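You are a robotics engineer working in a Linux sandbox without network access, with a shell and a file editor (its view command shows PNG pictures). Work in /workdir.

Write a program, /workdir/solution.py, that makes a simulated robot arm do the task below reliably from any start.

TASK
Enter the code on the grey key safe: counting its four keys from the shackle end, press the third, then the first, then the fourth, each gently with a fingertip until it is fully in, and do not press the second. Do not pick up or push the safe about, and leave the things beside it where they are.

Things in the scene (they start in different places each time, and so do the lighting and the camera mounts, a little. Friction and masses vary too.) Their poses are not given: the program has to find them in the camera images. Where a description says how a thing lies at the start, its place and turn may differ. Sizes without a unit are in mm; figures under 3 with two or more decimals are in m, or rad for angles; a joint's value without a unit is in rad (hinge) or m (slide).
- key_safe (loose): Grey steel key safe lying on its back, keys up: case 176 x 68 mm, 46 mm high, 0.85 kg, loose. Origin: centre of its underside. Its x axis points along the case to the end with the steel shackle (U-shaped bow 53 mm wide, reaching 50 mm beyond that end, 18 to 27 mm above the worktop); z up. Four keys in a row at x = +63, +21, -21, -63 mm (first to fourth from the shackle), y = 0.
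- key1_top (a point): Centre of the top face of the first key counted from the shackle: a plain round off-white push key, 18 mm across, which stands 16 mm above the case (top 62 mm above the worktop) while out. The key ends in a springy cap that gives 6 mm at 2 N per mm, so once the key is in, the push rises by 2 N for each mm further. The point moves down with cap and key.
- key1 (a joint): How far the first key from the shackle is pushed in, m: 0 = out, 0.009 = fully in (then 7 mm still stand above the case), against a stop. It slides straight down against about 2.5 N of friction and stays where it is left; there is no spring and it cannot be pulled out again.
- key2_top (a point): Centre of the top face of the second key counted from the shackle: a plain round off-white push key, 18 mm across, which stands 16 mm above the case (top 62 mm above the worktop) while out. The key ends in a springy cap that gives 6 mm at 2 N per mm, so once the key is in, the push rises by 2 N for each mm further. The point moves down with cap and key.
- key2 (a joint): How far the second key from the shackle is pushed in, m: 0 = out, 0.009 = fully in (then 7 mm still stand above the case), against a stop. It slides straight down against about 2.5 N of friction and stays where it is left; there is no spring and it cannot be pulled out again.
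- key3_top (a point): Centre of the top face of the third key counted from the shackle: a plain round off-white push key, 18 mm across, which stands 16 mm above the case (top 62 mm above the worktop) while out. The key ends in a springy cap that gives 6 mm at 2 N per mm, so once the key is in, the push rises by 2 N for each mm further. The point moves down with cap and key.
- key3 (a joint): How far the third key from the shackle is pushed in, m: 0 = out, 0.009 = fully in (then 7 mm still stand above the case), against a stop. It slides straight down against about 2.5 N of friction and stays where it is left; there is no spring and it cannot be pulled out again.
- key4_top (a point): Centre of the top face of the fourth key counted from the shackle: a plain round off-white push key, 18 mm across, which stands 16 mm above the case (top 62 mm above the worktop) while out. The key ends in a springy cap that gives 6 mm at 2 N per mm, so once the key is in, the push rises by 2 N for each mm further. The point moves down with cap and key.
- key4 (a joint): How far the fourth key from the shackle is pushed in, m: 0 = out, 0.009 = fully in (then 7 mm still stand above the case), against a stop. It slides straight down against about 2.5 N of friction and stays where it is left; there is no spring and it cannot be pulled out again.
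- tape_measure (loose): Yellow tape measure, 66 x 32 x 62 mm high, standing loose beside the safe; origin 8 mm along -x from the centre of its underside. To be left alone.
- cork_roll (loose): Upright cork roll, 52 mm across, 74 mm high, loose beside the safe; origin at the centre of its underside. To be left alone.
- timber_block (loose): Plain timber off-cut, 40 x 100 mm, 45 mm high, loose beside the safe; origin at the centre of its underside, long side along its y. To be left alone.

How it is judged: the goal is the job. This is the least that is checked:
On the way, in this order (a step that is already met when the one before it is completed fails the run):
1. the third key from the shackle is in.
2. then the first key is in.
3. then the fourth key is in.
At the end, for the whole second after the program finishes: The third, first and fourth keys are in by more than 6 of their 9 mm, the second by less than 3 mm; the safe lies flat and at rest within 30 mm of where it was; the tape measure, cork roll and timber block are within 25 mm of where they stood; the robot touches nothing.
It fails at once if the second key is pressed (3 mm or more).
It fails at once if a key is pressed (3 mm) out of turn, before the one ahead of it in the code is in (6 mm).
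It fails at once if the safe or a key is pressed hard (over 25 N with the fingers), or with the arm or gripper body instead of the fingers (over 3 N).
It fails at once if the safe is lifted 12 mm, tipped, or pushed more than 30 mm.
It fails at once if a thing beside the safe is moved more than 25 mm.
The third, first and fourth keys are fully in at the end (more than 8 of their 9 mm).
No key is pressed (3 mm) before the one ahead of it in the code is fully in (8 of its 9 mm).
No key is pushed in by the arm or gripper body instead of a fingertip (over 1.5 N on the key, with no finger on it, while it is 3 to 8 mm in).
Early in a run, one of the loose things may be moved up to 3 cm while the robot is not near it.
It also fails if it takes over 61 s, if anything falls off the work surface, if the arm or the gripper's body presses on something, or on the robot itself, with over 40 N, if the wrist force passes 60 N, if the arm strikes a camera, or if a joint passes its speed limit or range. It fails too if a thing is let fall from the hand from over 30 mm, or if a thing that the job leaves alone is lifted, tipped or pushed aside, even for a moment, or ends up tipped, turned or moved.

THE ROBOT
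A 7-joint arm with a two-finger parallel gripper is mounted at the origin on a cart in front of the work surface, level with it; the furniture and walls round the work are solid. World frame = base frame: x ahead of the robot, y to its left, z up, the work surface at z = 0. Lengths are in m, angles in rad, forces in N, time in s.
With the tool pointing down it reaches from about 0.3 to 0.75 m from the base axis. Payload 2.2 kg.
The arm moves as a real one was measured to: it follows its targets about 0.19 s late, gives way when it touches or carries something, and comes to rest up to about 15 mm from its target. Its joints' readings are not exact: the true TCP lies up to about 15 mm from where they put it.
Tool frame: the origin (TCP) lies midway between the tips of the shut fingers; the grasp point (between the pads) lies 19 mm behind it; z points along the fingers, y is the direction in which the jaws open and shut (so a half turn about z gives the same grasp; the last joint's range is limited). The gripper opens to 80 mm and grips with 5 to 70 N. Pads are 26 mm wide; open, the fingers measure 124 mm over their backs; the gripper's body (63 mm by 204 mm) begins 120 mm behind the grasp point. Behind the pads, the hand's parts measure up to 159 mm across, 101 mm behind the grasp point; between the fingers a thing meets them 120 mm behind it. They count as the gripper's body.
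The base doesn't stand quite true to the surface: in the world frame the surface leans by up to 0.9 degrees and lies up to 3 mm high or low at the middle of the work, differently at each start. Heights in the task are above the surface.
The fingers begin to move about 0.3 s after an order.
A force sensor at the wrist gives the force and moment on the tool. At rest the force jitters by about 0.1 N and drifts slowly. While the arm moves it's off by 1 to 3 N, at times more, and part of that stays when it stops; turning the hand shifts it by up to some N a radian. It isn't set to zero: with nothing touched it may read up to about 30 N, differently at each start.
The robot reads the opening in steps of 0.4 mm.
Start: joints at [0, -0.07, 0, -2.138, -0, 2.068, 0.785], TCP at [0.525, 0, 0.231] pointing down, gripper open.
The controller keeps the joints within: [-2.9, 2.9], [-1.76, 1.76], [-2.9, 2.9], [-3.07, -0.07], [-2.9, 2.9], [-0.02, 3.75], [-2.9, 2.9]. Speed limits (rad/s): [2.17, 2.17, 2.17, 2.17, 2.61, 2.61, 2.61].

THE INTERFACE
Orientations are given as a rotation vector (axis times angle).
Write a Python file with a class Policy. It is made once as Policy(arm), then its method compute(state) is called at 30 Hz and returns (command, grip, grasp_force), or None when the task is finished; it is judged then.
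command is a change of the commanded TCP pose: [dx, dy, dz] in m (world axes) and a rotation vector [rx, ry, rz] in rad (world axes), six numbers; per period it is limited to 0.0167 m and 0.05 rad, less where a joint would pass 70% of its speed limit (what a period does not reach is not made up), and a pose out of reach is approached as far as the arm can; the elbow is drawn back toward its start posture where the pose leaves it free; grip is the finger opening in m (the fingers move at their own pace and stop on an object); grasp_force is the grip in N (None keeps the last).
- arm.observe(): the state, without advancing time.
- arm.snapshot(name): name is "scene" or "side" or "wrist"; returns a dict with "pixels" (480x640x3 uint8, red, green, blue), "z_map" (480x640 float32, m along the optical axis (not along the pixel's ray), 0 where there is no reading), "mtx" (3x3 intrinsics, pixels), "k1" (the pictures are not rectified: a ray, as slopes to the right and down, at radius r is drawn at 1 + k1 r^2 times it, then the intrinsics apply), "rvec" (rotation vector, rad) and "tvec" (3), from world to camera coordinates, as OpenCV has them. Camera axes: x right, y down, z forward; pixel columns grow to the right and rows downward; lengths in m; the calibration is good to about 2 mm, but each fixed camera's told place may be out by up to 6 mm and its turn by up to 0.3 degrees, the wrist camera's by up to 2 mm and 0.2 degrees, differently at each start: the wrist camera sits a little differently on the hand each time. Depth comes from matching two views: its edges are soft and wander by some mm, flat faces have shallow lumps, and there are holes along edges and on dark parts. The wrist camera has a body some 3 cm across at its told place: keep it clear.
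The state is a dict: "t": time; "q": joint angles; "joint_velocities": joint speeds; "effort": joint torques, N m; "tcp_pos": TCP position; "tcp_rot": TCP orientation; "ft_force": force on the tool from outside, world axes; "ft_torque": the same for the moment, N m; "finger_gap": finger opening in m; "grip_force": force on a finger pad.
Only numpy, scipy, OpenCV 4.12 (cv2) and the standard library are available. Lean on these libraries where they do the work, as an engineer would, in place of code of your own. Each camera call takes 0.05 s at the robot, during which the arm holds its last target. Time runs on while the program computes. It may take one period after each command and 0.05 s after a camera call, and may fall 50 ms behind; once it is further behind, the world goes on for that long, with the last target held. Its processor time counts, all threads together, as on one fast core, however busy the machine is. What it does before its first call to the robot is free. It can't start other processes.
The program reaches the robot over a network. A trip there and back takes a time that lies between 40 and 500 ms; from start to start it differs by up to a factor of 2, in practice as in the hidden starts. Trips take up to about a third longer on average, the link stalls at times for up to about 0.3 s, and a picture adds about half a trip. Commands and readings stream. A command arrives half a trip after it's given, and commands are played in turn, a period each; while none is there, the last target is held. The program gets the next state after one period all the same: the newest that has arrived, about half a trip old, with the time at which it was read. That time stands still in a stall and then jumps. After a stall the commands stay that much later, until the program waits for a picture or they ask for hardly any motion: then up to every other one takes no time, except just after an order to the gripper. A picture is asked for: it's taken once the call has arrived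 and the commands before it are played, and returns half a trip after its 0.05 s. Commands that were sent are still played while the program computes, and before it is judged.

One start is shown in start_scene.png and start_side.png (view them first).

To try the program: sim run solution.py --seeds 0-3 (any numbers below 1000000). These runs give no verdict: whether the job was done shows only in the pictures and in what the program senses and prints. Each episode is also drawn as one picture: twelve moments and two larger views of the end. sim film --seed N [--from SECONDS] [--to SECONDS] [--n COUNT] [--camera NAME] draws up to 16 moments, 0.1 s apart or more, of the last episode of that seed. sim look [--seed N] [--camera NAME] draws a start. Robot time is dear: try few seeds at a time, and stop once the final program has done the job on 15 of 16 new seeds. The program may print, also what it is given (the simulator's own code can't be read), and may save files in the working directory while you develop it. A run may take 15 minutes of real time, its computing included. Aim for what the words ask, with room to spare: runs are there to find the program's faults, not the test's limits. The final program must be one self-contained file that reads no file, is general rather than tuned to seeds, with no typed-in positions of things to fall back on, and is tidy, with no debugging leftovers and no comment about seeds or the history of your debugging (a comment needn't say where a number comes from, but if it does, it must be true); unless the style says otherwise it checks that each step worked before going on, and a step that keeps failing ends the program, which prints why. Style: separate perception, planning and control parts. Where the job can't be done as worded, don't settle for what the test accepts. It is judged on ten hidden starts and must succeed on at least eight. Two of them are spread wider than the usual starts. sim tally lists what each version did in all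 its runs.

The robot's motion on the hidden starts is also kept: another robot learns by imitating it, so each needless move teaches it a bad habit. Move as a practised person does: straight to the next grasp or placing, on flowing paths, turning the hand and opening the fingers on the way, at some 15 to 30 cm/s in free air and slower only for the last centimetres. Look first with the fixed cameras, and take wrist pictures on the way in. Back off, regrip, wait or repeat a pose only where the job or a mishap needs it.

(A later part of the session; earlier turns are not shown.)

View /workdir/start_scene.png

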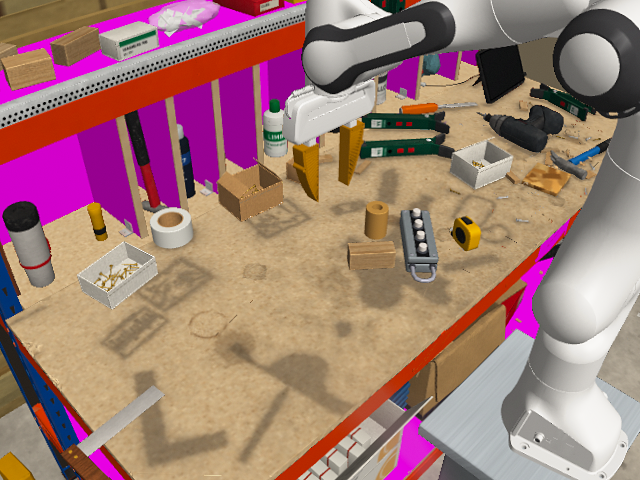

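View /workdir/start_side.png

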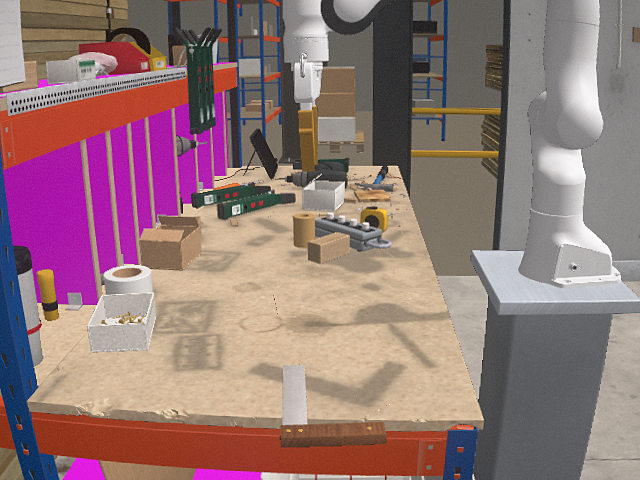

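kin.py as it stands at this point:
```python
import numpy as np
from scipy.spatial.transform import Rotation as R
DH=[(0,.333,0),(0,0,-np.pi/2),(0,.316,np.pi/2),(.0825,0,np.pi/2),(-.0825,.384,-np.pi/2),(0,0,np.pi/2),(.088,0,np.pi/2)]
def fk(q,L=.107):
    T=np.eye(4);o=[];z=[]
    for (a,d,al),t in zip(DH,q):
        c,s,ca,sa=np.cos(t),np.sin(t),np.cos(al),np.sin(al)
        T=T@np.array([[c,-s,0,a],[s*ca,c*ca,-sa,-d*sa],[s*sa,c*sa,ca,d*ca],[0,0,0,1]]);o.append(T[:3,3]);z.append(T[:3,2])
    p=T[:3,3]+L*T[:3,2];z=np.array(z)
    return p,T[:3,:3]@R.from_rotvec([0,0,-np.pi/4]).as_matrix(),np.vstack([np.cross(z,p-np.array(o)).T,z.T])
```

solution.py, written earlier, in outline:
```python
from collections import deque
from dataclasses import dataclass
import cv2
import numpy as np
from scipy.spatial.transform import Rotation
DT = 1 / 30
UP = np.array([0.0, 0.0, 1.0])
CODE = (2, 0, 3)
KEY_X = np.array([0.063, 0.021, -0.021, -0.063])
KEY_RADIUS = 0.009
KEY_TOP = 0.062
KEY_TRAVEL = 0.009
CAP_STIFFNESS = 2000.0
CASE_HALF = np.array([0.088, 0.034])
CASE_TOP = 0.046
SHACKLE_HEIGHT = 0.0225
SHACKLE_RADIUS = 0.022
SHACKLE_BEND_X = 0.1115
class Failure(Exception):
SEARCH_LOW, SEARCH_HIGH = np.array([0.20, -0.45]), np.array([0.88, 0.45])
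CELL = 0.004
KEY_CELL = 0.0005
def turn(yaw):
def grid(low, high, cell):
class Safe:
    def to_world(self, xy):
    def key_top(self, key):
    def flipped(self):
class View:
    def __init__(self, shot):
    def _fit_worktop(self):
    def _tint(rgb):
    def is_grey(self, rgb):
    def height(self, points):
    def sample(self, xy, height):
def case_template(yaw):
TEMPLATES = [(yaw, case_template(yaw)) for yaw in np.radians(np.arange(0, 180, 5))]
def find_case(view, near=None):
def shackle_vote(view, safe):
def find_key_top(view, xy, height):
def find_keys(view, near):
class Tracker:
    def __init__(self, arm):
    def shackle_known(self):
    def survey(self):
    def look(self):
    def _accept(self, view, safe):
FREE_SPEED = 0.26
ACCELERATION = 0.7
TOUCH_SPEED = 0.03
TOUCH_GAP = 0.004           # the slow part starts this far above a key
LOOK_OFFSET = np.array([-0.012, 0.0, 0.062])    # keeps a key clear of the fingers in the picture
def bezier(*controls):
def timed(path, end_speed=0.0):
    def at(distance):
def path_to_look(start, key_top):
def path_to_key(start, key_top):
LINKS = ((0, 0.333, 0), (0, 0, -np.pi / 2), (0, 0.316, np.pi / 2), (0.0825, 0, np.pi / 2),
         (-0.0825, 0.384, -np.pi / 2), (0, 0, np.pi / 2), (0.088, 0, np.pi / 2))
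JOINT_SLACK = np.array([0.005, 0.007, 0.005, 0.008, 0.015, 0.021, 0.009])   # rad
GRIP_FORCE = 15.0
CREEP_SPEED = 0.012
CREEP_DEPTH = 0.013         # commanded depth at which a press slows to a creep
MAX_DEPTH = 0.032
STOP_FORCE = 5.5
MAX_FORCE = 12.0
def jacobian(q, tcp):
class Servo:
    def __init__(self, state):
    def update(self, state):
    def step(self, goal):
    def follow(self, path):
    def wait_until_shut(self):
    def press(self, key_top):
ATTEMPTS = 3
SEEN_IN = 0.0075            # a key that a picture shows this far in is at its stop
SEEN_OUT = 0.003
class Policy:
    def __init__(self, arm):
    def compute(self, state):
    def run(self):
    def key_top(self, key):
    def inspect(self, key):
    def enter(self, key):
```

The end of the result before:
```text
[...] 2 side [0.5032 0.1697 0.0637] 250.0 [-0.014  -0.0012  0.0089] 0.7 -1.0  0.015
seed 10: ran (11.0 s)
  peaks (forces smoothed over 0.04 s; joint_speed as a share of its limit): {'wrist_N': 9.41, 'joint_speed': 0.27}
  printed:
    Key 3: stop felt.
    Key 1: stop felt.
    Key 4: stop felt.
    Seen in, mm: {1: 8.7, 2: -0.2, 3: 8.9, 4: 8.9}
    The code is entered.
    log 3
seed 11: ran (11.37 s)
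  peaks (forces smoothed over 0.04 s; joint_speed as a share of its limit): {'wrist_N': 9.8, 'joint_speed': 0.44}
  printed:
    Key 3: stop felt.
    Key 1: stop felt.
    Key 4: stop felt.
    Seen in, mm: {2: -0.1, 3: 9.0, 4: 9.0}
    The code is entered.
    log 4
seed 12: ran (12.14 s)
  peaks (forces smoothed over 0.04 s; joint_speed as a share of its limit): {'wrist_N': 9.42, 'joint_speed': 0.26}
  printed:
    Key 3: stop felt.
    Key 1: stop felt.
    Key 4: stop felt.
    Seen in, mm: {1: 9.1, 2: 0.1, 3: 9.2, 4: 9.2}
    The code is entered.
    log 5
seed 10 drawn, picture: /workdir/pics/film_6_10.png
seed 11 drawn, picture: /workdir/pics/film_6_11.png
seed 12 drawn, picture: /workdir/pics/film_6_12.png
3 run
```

```bash
cd /workdir; cat > an.py <<'E'
import pickle,sys,numpy as np
from solution import *
np.set_printoptions(precision=1,suppress=True,linewidth=190)
rows=[]
for k in map(int,sys.argv[1:]):
  log,sn=pickle.load(open(f'd/run{k}.pkl','rb'))
  T=np.array([l[0]['t'] for l in log]);P=np.array([l[0]['tcp_pos'] for l in log]);F=np.array([l[0]['ft_force'] for l in log]);F=F-F[0];G=np.array([l[2] for l in log])
  print('run',k);s=None;fin=log[-1][3]
  for n,p,i,st in sn:
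    v=View(p)
    if n!='wrist': s,m=find_case(v);vo=shackle_vote(v,s);s=s if vo>0 else s.flipped();d={}
    else:
      m=find_case(v,s)[1];s2,d=find_keys(v,s);s=s2 or s;vo=shackle_vote(v,s)
    print('  ',n,i,'t',round(st['t'],2),'k3',s.key_top(2)*1e3,'yaw',round(np.degrees(s.yaw)%360,1),'m %.2f vote %.2f'%(m,vo),{a:round(float(b)*1e3,1) for a,b in d.items()})
  im=np.full((330,1900,3),255,'u1')
  def pl(x,y,c): cv2.polylines(im,[np.c_[x,y].astype('i4')],False,c,1,cv2.LINE_AA)
  K=log[len(log)//2][3]
  for key in CODE:
    e=(P-K[key])*1e3;m=(np.hypot(e[:,0],e[:,1])<18)&(e[:,2]<0)
    if m.any():
      i=np.where(m)[0];j=i[np.argmax(F[i,2])];print('   key',key+1,'touch',e[i[0],:2],'bottom',e[j],'leave',e[i[-1],:2],'F',F[j],'dur %.2f'%(T[i[-1]]-T[i[0]]))
      w=np.arange(i[0]-10,j+1);pl(1560-e[w,2]*12,280-F[w,2]*22,[(255,0,0),0,(0,150,0),(0,0,255)][key])
  for z in (0,9): pl([1560+z*12]*2,[0,330],(180,180,180))
  for f in (0,2.5,5.5): pl([1400,1900],[280-f*22]*2,(180,180,180))
  e=(P-K[1])*1e3;print('   clearance over key2',e[np.hypot(e[:,0],e[:,1])<24,2].min().round(1))
  pl(T*70,280-(P[:,2]-K[0,2])*1500,(0,0,0));pl(T*70,280-(G[:,2]-K[0,2])*1500,(170,170,170));pl(T*70,280-F[:,2]*15,(0,0,255));pl([0,900],[280,280],(200,200,200))
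  u=np.r_[True,np.diff(T)>0];V=np.linalg.norm(np.gradient(P[u],T[u],axis=0),axis=1);pl(T[u]*70,280-V*800,(255,0,0))
  ax=(K[0]-K[3])/.126;c=K.mean(0)
  pl(1150+(P-c)@ax*2500,280-(P[:,2]-c[2])*2500,(0,0,0))
  for x in KEY_X: cv2.rectangle(im,(int(1150+x*2500-22),280),(int(1150+x*2500+22),320),(0,150,0))
  rows.append(im)
cv2.imwrite('m.png',np.vstack(rows))
E
python3 an.py 3 4 5
```

View /workdir/m.png

View /workdir/pics/film_6_11.png

```text
run 3
   scene 0 t 0.21 k3 [ 571.9 -131.5   61.3] yaw 40.0 m 0.58 vote 2.00 {}
   wrist 0 t 0.47 k3 [ 584.9 -146.8   63.8] yaw 40.6 m 0.87 vote 0.94 {0: -0.3, 1: -0.1, 2: -0.1, 3: -0.0}
   wrist 34 t 2.02 k3 [ 580.  -147.8   62. ] yaw 40.6 m 0.82 vote 1.65 {0: -0.3, 1: -0.2, 2: -0.0, 3: -0.0}
   wrist 247 t 9.62 k3 [ 578.7 -147.1   61.7] yaw 40.7 m 0.80 vote 0.71 {0: 8.7, 1: -0.2, 2: 8.9, 3: 8.9}
   key 3 touch [-4.5  0.1] bottom [ -4.4   0.1 -10.3] leave [-2.4  0.4] F [-2.3  0.   6.9] dur 1.20
   key 1 touch [-2.4  8.5] bottom [ -2.2   8.4 -11.4] leave [-1.4  7.7] F [-1.7  1.6  7.6] dur 1.46
   key 4 touch [-3.2 -8.4] bottom [ -2.2  -9.7 -13.8] leave [-2.3 -9.8] F [-2.3 -1.9  9.2] dur 1.76
   clearance over key2 20.6
run 4
   scene 0 t 0.29 k3 [519.1  44.2  58.8] yaw 5.0 m 0.79 vote 1.65 {}
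   wrist 0 t 0.68 k3 [538.1  23.8  59.1] yaw 4.9 m 0.90 vote 1.29 {0: 0.1, 1: -0.2, 2: 0.2, 3: -0.1}
   wrist 24 t 1.88 k3 [537.7  26.5  59.7] yaw 5.2 m 0.78 vote 0.47 {0: 0.3, 1: -0.0, 2: 0.2, 3: -0.1}
   wrist 247 t 9.95 k3 [536.2  28.5  60. ] yaw 5.2 m 0.68 vote 0.00 {1: -0.1, 2: 9.0, 3: 9.0}
   key 3 touch [-4.2  3. ] bottom [ -3.9   3.2 -11.5] leave [-1.7  3.5] F [-2.3 -1.1  7.7] dur 1.53
   key 1 touch [-2.1  5.1] bottom [ -2.    5.1 -14.2] leave [-3.2  4.9] F [-2.   0.   9.7] dur 2.00
   key 4 touch [-1.4  2.2] bottom [ -1.    2.2 -11.2] leave [-0.9  2.2] F [-1.7 -0.2  8.1] dur 1.22
   clearance over key2 19.3
run 5
   scene 0 t 0.28 k3 [433.5 124.2  63.1] yaw 300.0 m 0.82 vote -1.53 {}
   wrist 0 t 0.75 k3 [451.8 106.3  62.2] yaw 299.0 m 0.67 vote 1.00 {0: -0.1, 1: -0.3}
   wrist 32 t 2.3 k3 [452.3 111.6  64.4] yaw 299.2 m 0.81 vote 1.76 {0: -0.1, 1: 0.1, 2: 0.1, 3: 0.1}
   wrist 267 t 10.72 k3 [452.4 113.2  64.7] yaw 299.4 m 0.86 vote 1.71 {0: 9.1, 1: 0.1, 2: 9.2, 3: 9.2}
   key 3 touch [-4.6  0.4] bottom [ -4.2   0.5 -14.9] leave [-1.7  0.1] F [-3.3 -0.5  9.2] dur 1.80
   key 1 touch [-2.  -7.4] bottom [ -1.5  -7.5 -15.5] leave [-2.1 -3. ] F [-1.9 -0.8  8. ] dur 1.72
   key 4 touch [-5.6  4.2] bottom [ -5.2   4.  -13.8] leave [-5.1  4. ] F [-3.2  0.6  8.2] dur 1.32
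   clearance over key2 15.2
```

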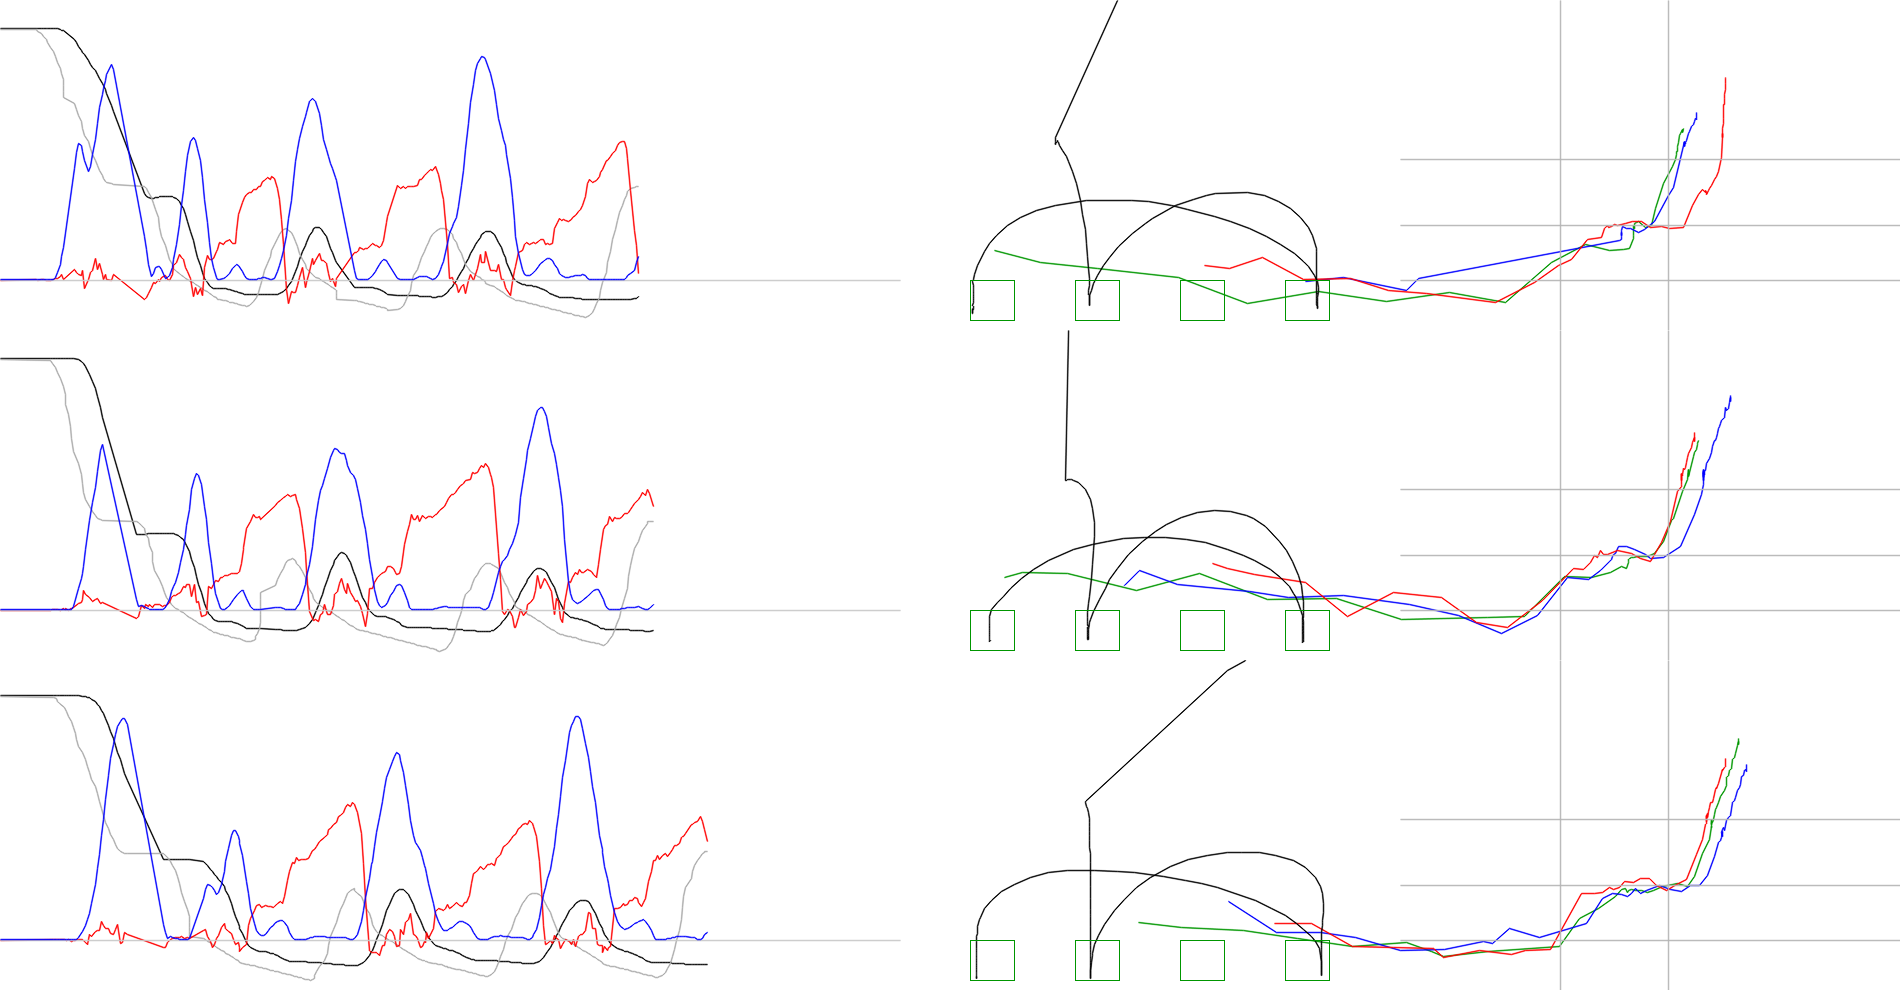

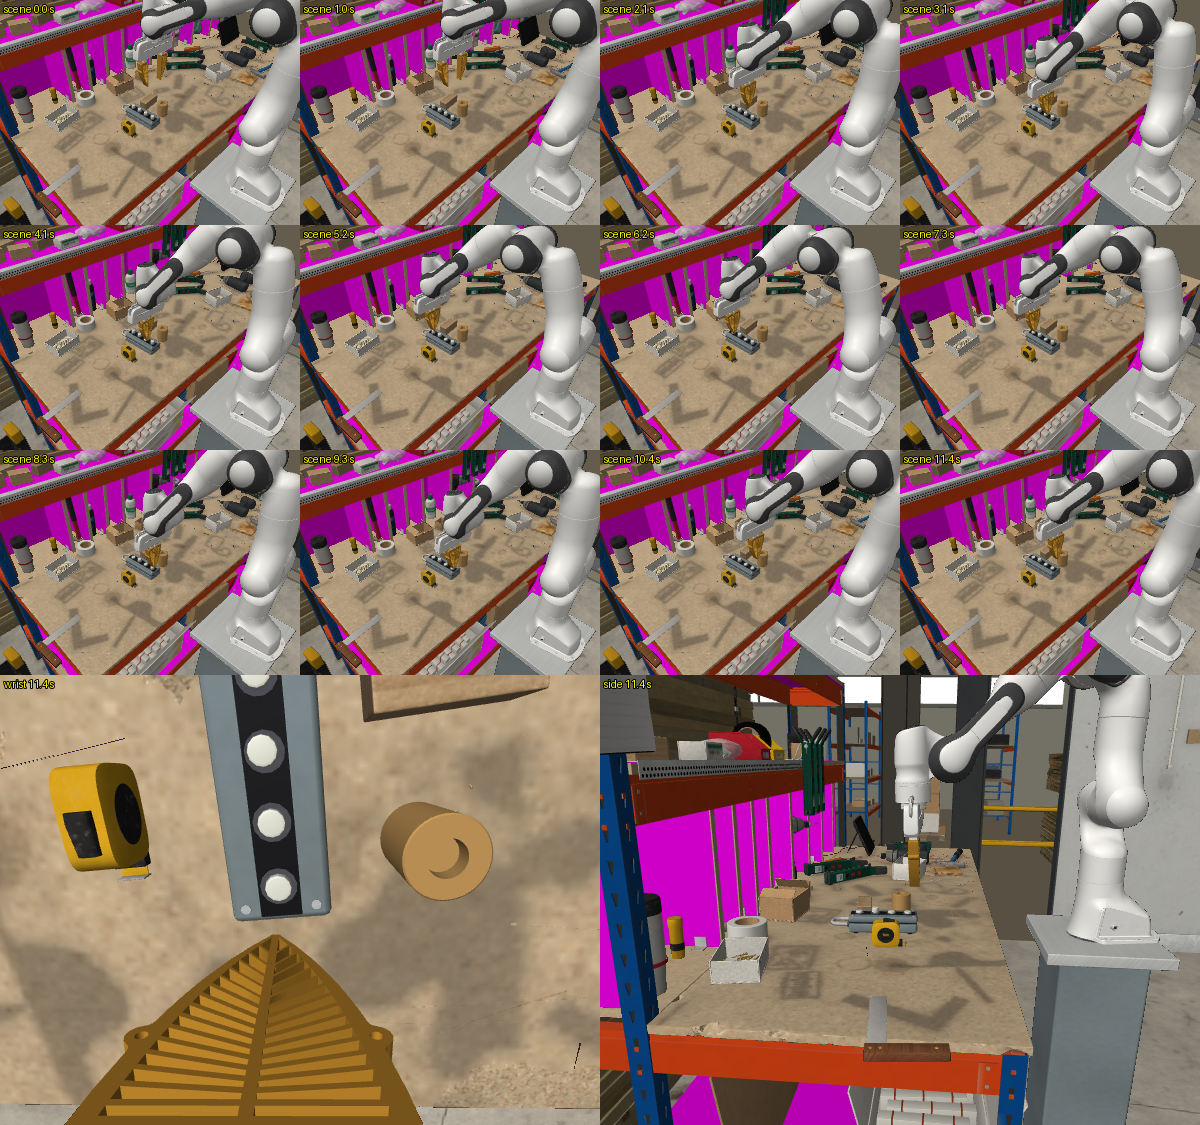

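```bash
cd /workdir; cat > fit.py <<'E'
import pickle,numpy as np,cv2,sys
from kin import *
np.set_printoptions(precision=1,suppress=True,linewidth=190)
q0=np.array([0,-.07,0,-2.138,0,2.068,.785]);L=.3123
def ik(log,g):
    qd=q0.copy();tg,Rt,_=fk(log[0][0]['q'],L);out=[]
    for l in log:
        c=l[1] if l[1] is not None else np.zeros(6)
        tg=tg+c[:3];Rt=R.from_rotvec(c[3:]).as_matrix()@Rt
        for it in range(2):
            p,Rm,J=fk(qd,L);Ji=np.linalg.pinv(J);qd=qd+Ji@np.r_[tg-p,R.from_matrix(Rt@Rm.T).as_rotvec()]+(it==0)*g*(np.eye(7)-Ji@J)@(q0-qd)
        out.append(qd)
    return np.array(out)
if __name__=='__main__':
  rows=[]
  for f in ('probe0','run3','run5'):
    log,sn=pickle.load(open(f'd/{f}.pkl','rb'));qd=ik(log,.05);q=np.array([l[0]['q'] for l in log]);T=np.array([l[0]['t'] for l in log]);E=np.array([l[0]['effort'] for l in log])
    col=[]
    for j in range(7):
      im=np.full((200,640,3),255,'u1');lo,hi=min(qd[:,j].min(),q[:,j].min()),max(qd[:,j].max(),q[:,j].max())
      def pl(x,y,c): cv2.polylines(im,[np.c_[x,y].astype('i4')],False,c,1,cv2.LINE_AA)
      x=np.arange(len(q))*630/len(q);d=12
      pl(x[d:],195-(qd[:-d,j]-lo)/(hi-lo)*190,(0,0,255));pl(x,195-(q[:,j]-lo)/(hi-lo)*190,(0,0,0));pl(x[d:],100-(q[d:,j]-qd[:-d,j])*3000,(255,0,0))
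      for y in range(10,200,30):pl([0,640],[y,y],(220,220,220) if y!=100 else (120,120,120))
      cv2.putText(im,f'j{j+1} range {1e3*(hi-lo):.0f}',(5,15),0,.5,(0,0,0));col.append(im)
    rows.append(np.vstack(col))
  cv2.imwrite('m.png',np.hstack(rows))
E
python3 fit.py
```

View /workdir/m.png

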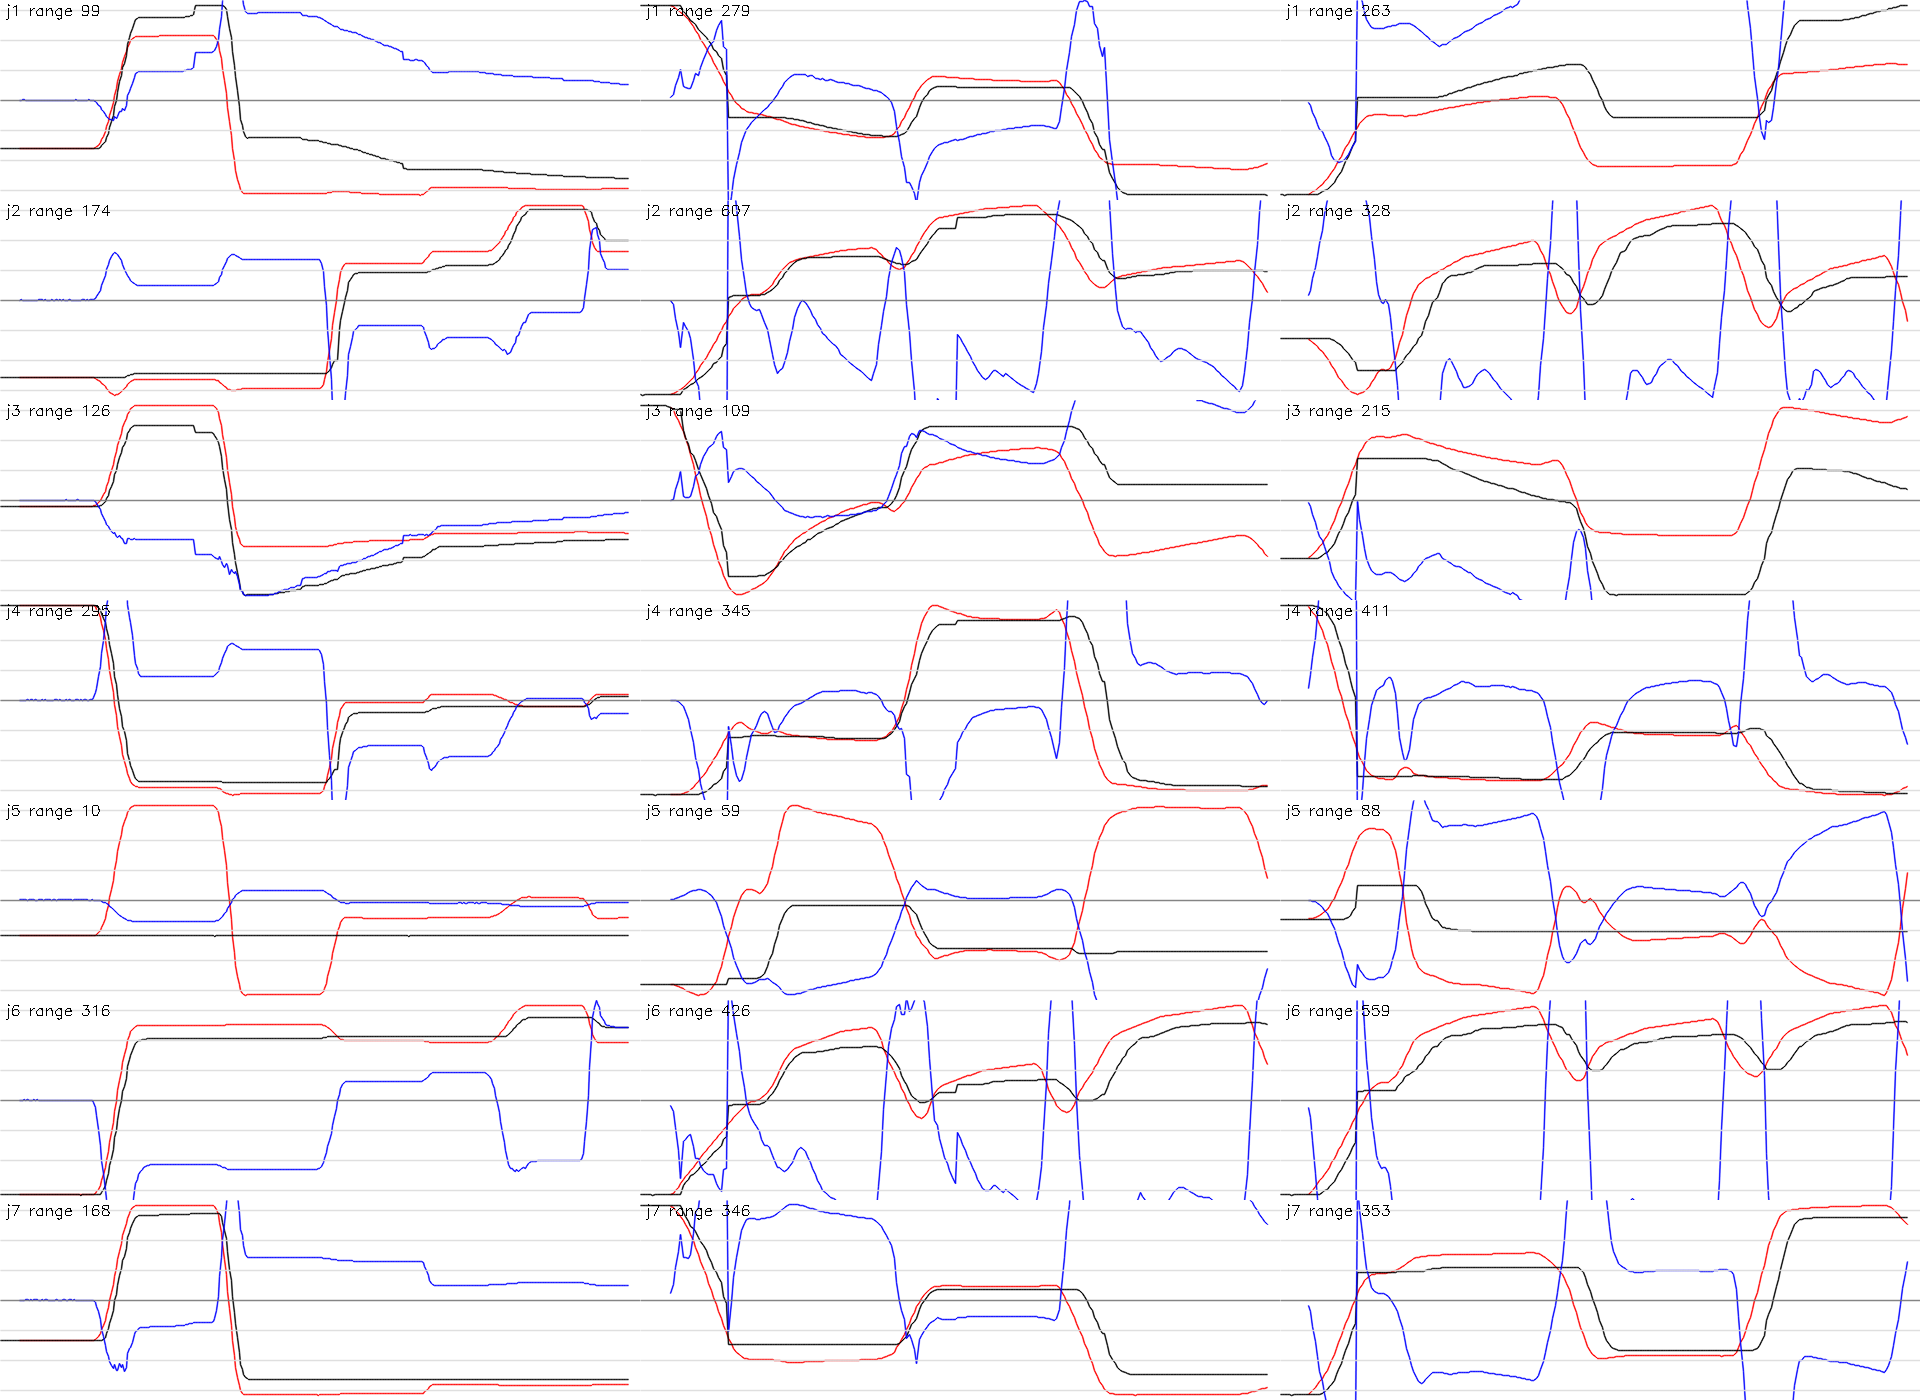

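```bash
cd /workdir; cat > fit2.py <<'E'
from fit import *
from scipy.optimize import least_squares
D=[]
for f in ('probe0','probe1','run3','run4','run5'):
    log,sn=pickle.load(open(f'd/{f}.pkl','rb'))
    # insert held periods for the pictures
    T=np.array([l[0]['t'] for l in log]);L2=[]
    D.append(log)
for g in (0,.002,.004,.007,.01,.02):
    r=[]
    for log in D:
        qd=ik(log,g);q=np.array([l[0]['q'] for l in log]);e=(q[12:]-qd[:-12]);r.append(np.median(abs(e[:,0]-e[:,2]))*1e3)
    print(g,np.array(r))
E
python3 fit2.py; sed -i 's/ik(log,.05)/ik(log,.007)/' fit.py; python3 fit.py
```

View /workdir/m.png

```text
0 [ 14.2  14.1 108.8  11.  162.8]
0.002 [ 14.6  14.4  92.    8.8 151.4]
0.004 [ 15.1  14.8  77.6   7.5 142.6]
0.007 [ 15.7  15.4  61.8   5.6 133.7]
0.01 [ 16.   15.7  50.3   4.6 127.7]
0.02 [ 17.1  17.1  33.1   9.3 120.8]
```

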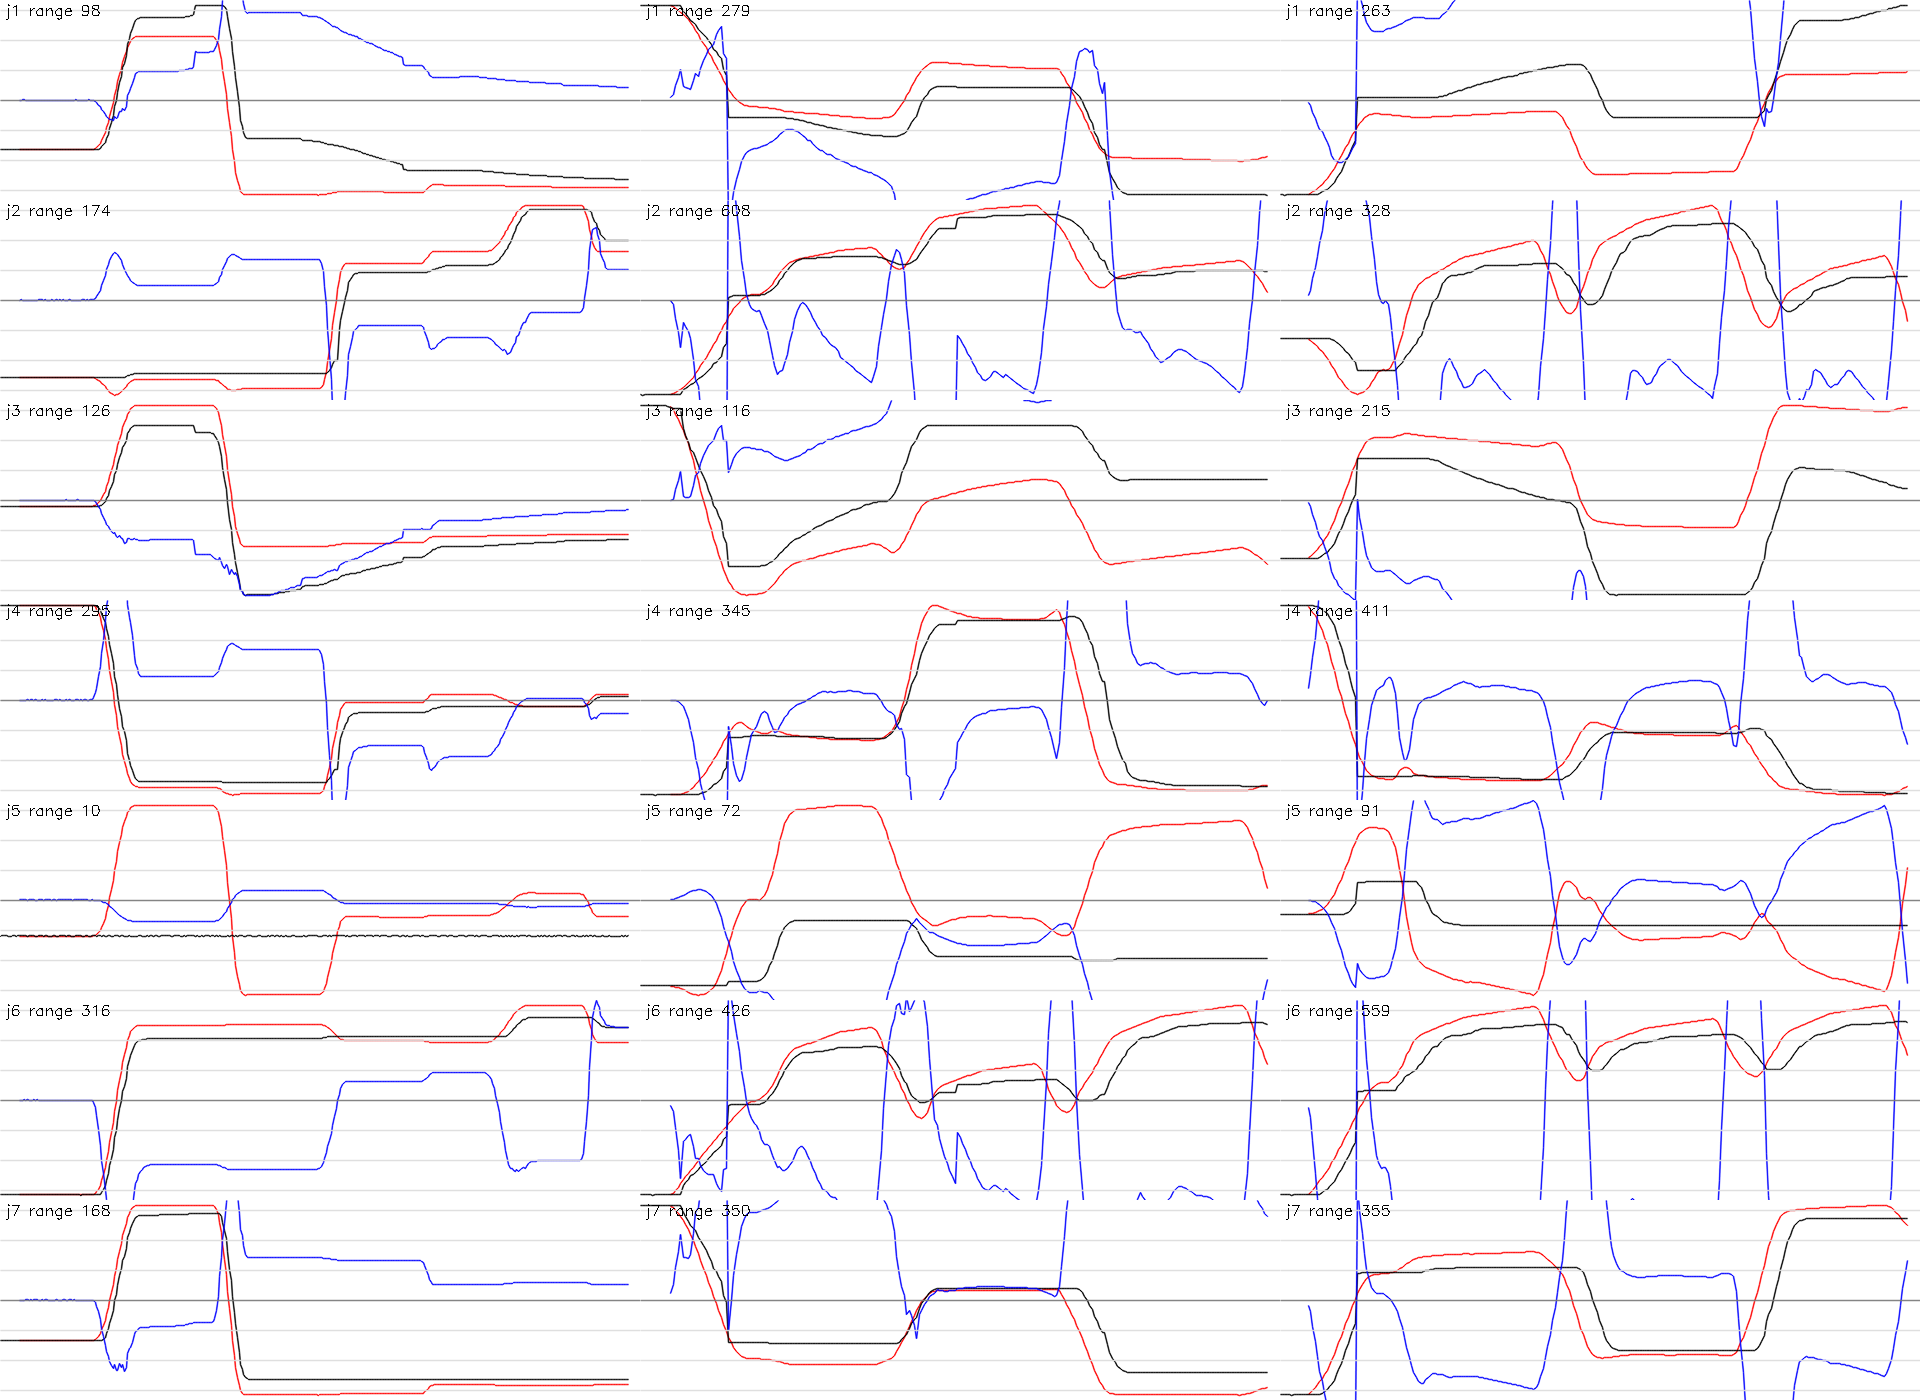

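```bash
cd /workdir; cat > fit3.py <<'E'
from fit import *
from scipy.optimize import least_squares
import glob
def ik2(log):
    qd=log[0][0]['q'].copy();tg,Rt,_=fk(qd,L);out=[];Js=[];TG=[]
    for l in log:
        c=l[1] if l[1] is not None else np.zeros(6)
        tg=tg+c[:3];Rt=R.from_rotvec(c[3:]).as_matrix()@Rt
        for it in range(2):
            p,Rm,J=fk(qd,L);Ji=np.linalg.pinv(J);qd=qd+Ji@np.r_[tg-p,R.from_matrix(Rt@Rm.T).as_rotvec()]+(it==0)*.2*(np.eye(7)-Ji@J)@(l[0]['q']-qd)
        out.append(qd);Js.append(J);TG.append(tg)
    return np.array(out),Js,np.array(TG)
S=[]
for f in ['d/probe0.pkl']+sorted(glob.glob('d/run*.pkl')):
    log,sn=pickle.load(open(f,'rb'));qd,Js,TG=ik2(log);q=np.array([l[0]['q'] for l in log]);P=np.array([l[0]['tcp_pos'] for l in log])
    if 'probe' in f: ev=[(i,i) for i in (100,165,235,285,335,385)]
    else:
        ev=[]
        for i in range(40,len(log)):
            z=log[i][3][2][2]+.001
            if P[i-1,2]>z>=P[i,2]: ev.append((int(np.where(np.array([l[2][2] for l in log[:i]])>z)[0][-1]),i))
    for k,i in ev:
        S.append((f,q[k],qd[max(k-12,0):k+1],Js[k],P[i]-TG[k]));print(f,k,i,(q[i]-qd[k])*1e3,(P[i]-TG[k])*1e3)
def res(x):
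    b=x[:7];r=[]
    for f,qm,H,J,e in S:
        p=qm.copy()
        for h in H:p=np.clip(p,h-b,h+b)
        r.append((J[:2]@(p-H[-1])+x[7:9]-e[:2])*1e3)
    return np.array(r)
b0=np.array([3,7,3,10,26,22,9,0,0])*1e-3
print(res(b0).T)
o=least_squares(lambda x:np.r_[res(x).ravel(),(x-b0)*150],b0,x_scale=1e-3,diff_step=None);print(o.x*1e3);print(res(o.x).T)
E
python3 fit3.py
```

```text
d/probe0.pkl 100 100 [ -1.7   4.8  -2.    7.9  -6.  -21.5  -9.6] [-3.2 -3.1 -0.8]
d/probe0.pkl 165 165 [ -1.6  13.7  -1.1  16.7   6.5 -23.   11.6] [-1.2 -0.4 -1.5]
d/probe0.pkl 235 235 [  0.1  -8.4   1.6 -15.2  -1.9   6.1  13.7] [-4.2  0.8 -1.6]
d/probe0.pkl 285 285 [  0.5 -12.4   0.3 -18.9  -1.6   9.1   5.4] [-4.4  0.4 -0.8]
d/probe0.pkl 335 335 [  0.6  -4.1   0.1   0.5  -3.  -20.2   6.4] [-5.1  0.1  0.6]
d/probe0.pkl 385 385 [ 0.5 10.1  0.4 -4.4 -1.3 24.2  5.2] [ 3.2  0.1 -5. ]
d/run3.pkl 52 61 [ 11.4 -11.6  -8.6  -0.7 -30.6 -26.1  31.3] [-6.  -1.5  4.5]
d/run3.pkl 109 125 [ -5.2  -5.5   8.8 -21.1   9.   -2.2 -10.5] [-9.3  5.5 -5.7]
d/run3.pkl 179 194 [-19.3  -4.2  16.   14.  -32.  -32.5  29.7] [-3.1 -4.4  5.1]
d/run4.pkl 43 56 [ -5.1  -9.    0.1   0.2   9.9 -23.9 -17.7] [-4.8 -1.8  2.8]
d/run4.pkl 107 126 [ -8.6  -8.7   6.8 -15.9  20.5  -9.5 -19.7] [-9.1  1.9 -2.1]
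d/run4.pkl 191 209 [  8.6  -5.3  -3.3  14.3   0.6 -35.3  11. ] [-1.4  2.5  4.9]
d/run5.pkl 51 69 [  2.4 -10.3  -4.2   0.2  20.4 -25.4 -21.3] [-5.2 -0.4  2.6]
d/run5.pkl 130 149 [ 16.   -8.8 -18.4  -9.9 -10.8 -15.   19.6] [-7.8 -3.4 -0.7]
d/run5.pkl 207 226 [  9.2 -12.   -4.8   1.9  13.6 -29.7 -14.4] [-5.7  1.1  3.6]
[[-0.  -1.8  2.4  3.5  0.  -0.   1.1  3.3  2.6  4.9  1.7  2.2  5.1  4.1  6.6]
 [ 0.2  0.5 -1.  -0.2  0.   0.  -0.9 -3.5  1.6  1.3  0.8  0.5  3.8  2.3 -1. ]]
[ 1.7  0.   0.6 10.8 25.9 22.8  9.  -1.  -0.5]
[[-0.2 -1.2 -0.5  0.7 -2.   0.6 -2.3  0.1  0.1  1.2 -1.8 -0.5  1.9  0.6  3.3]
 [ 0.8  0.8 -1.  -1.  -0.6 -0.7 -0.1 -1.2  2.3  1.7 -0.7 -2.   1.3  0.7 -0.3]]
```

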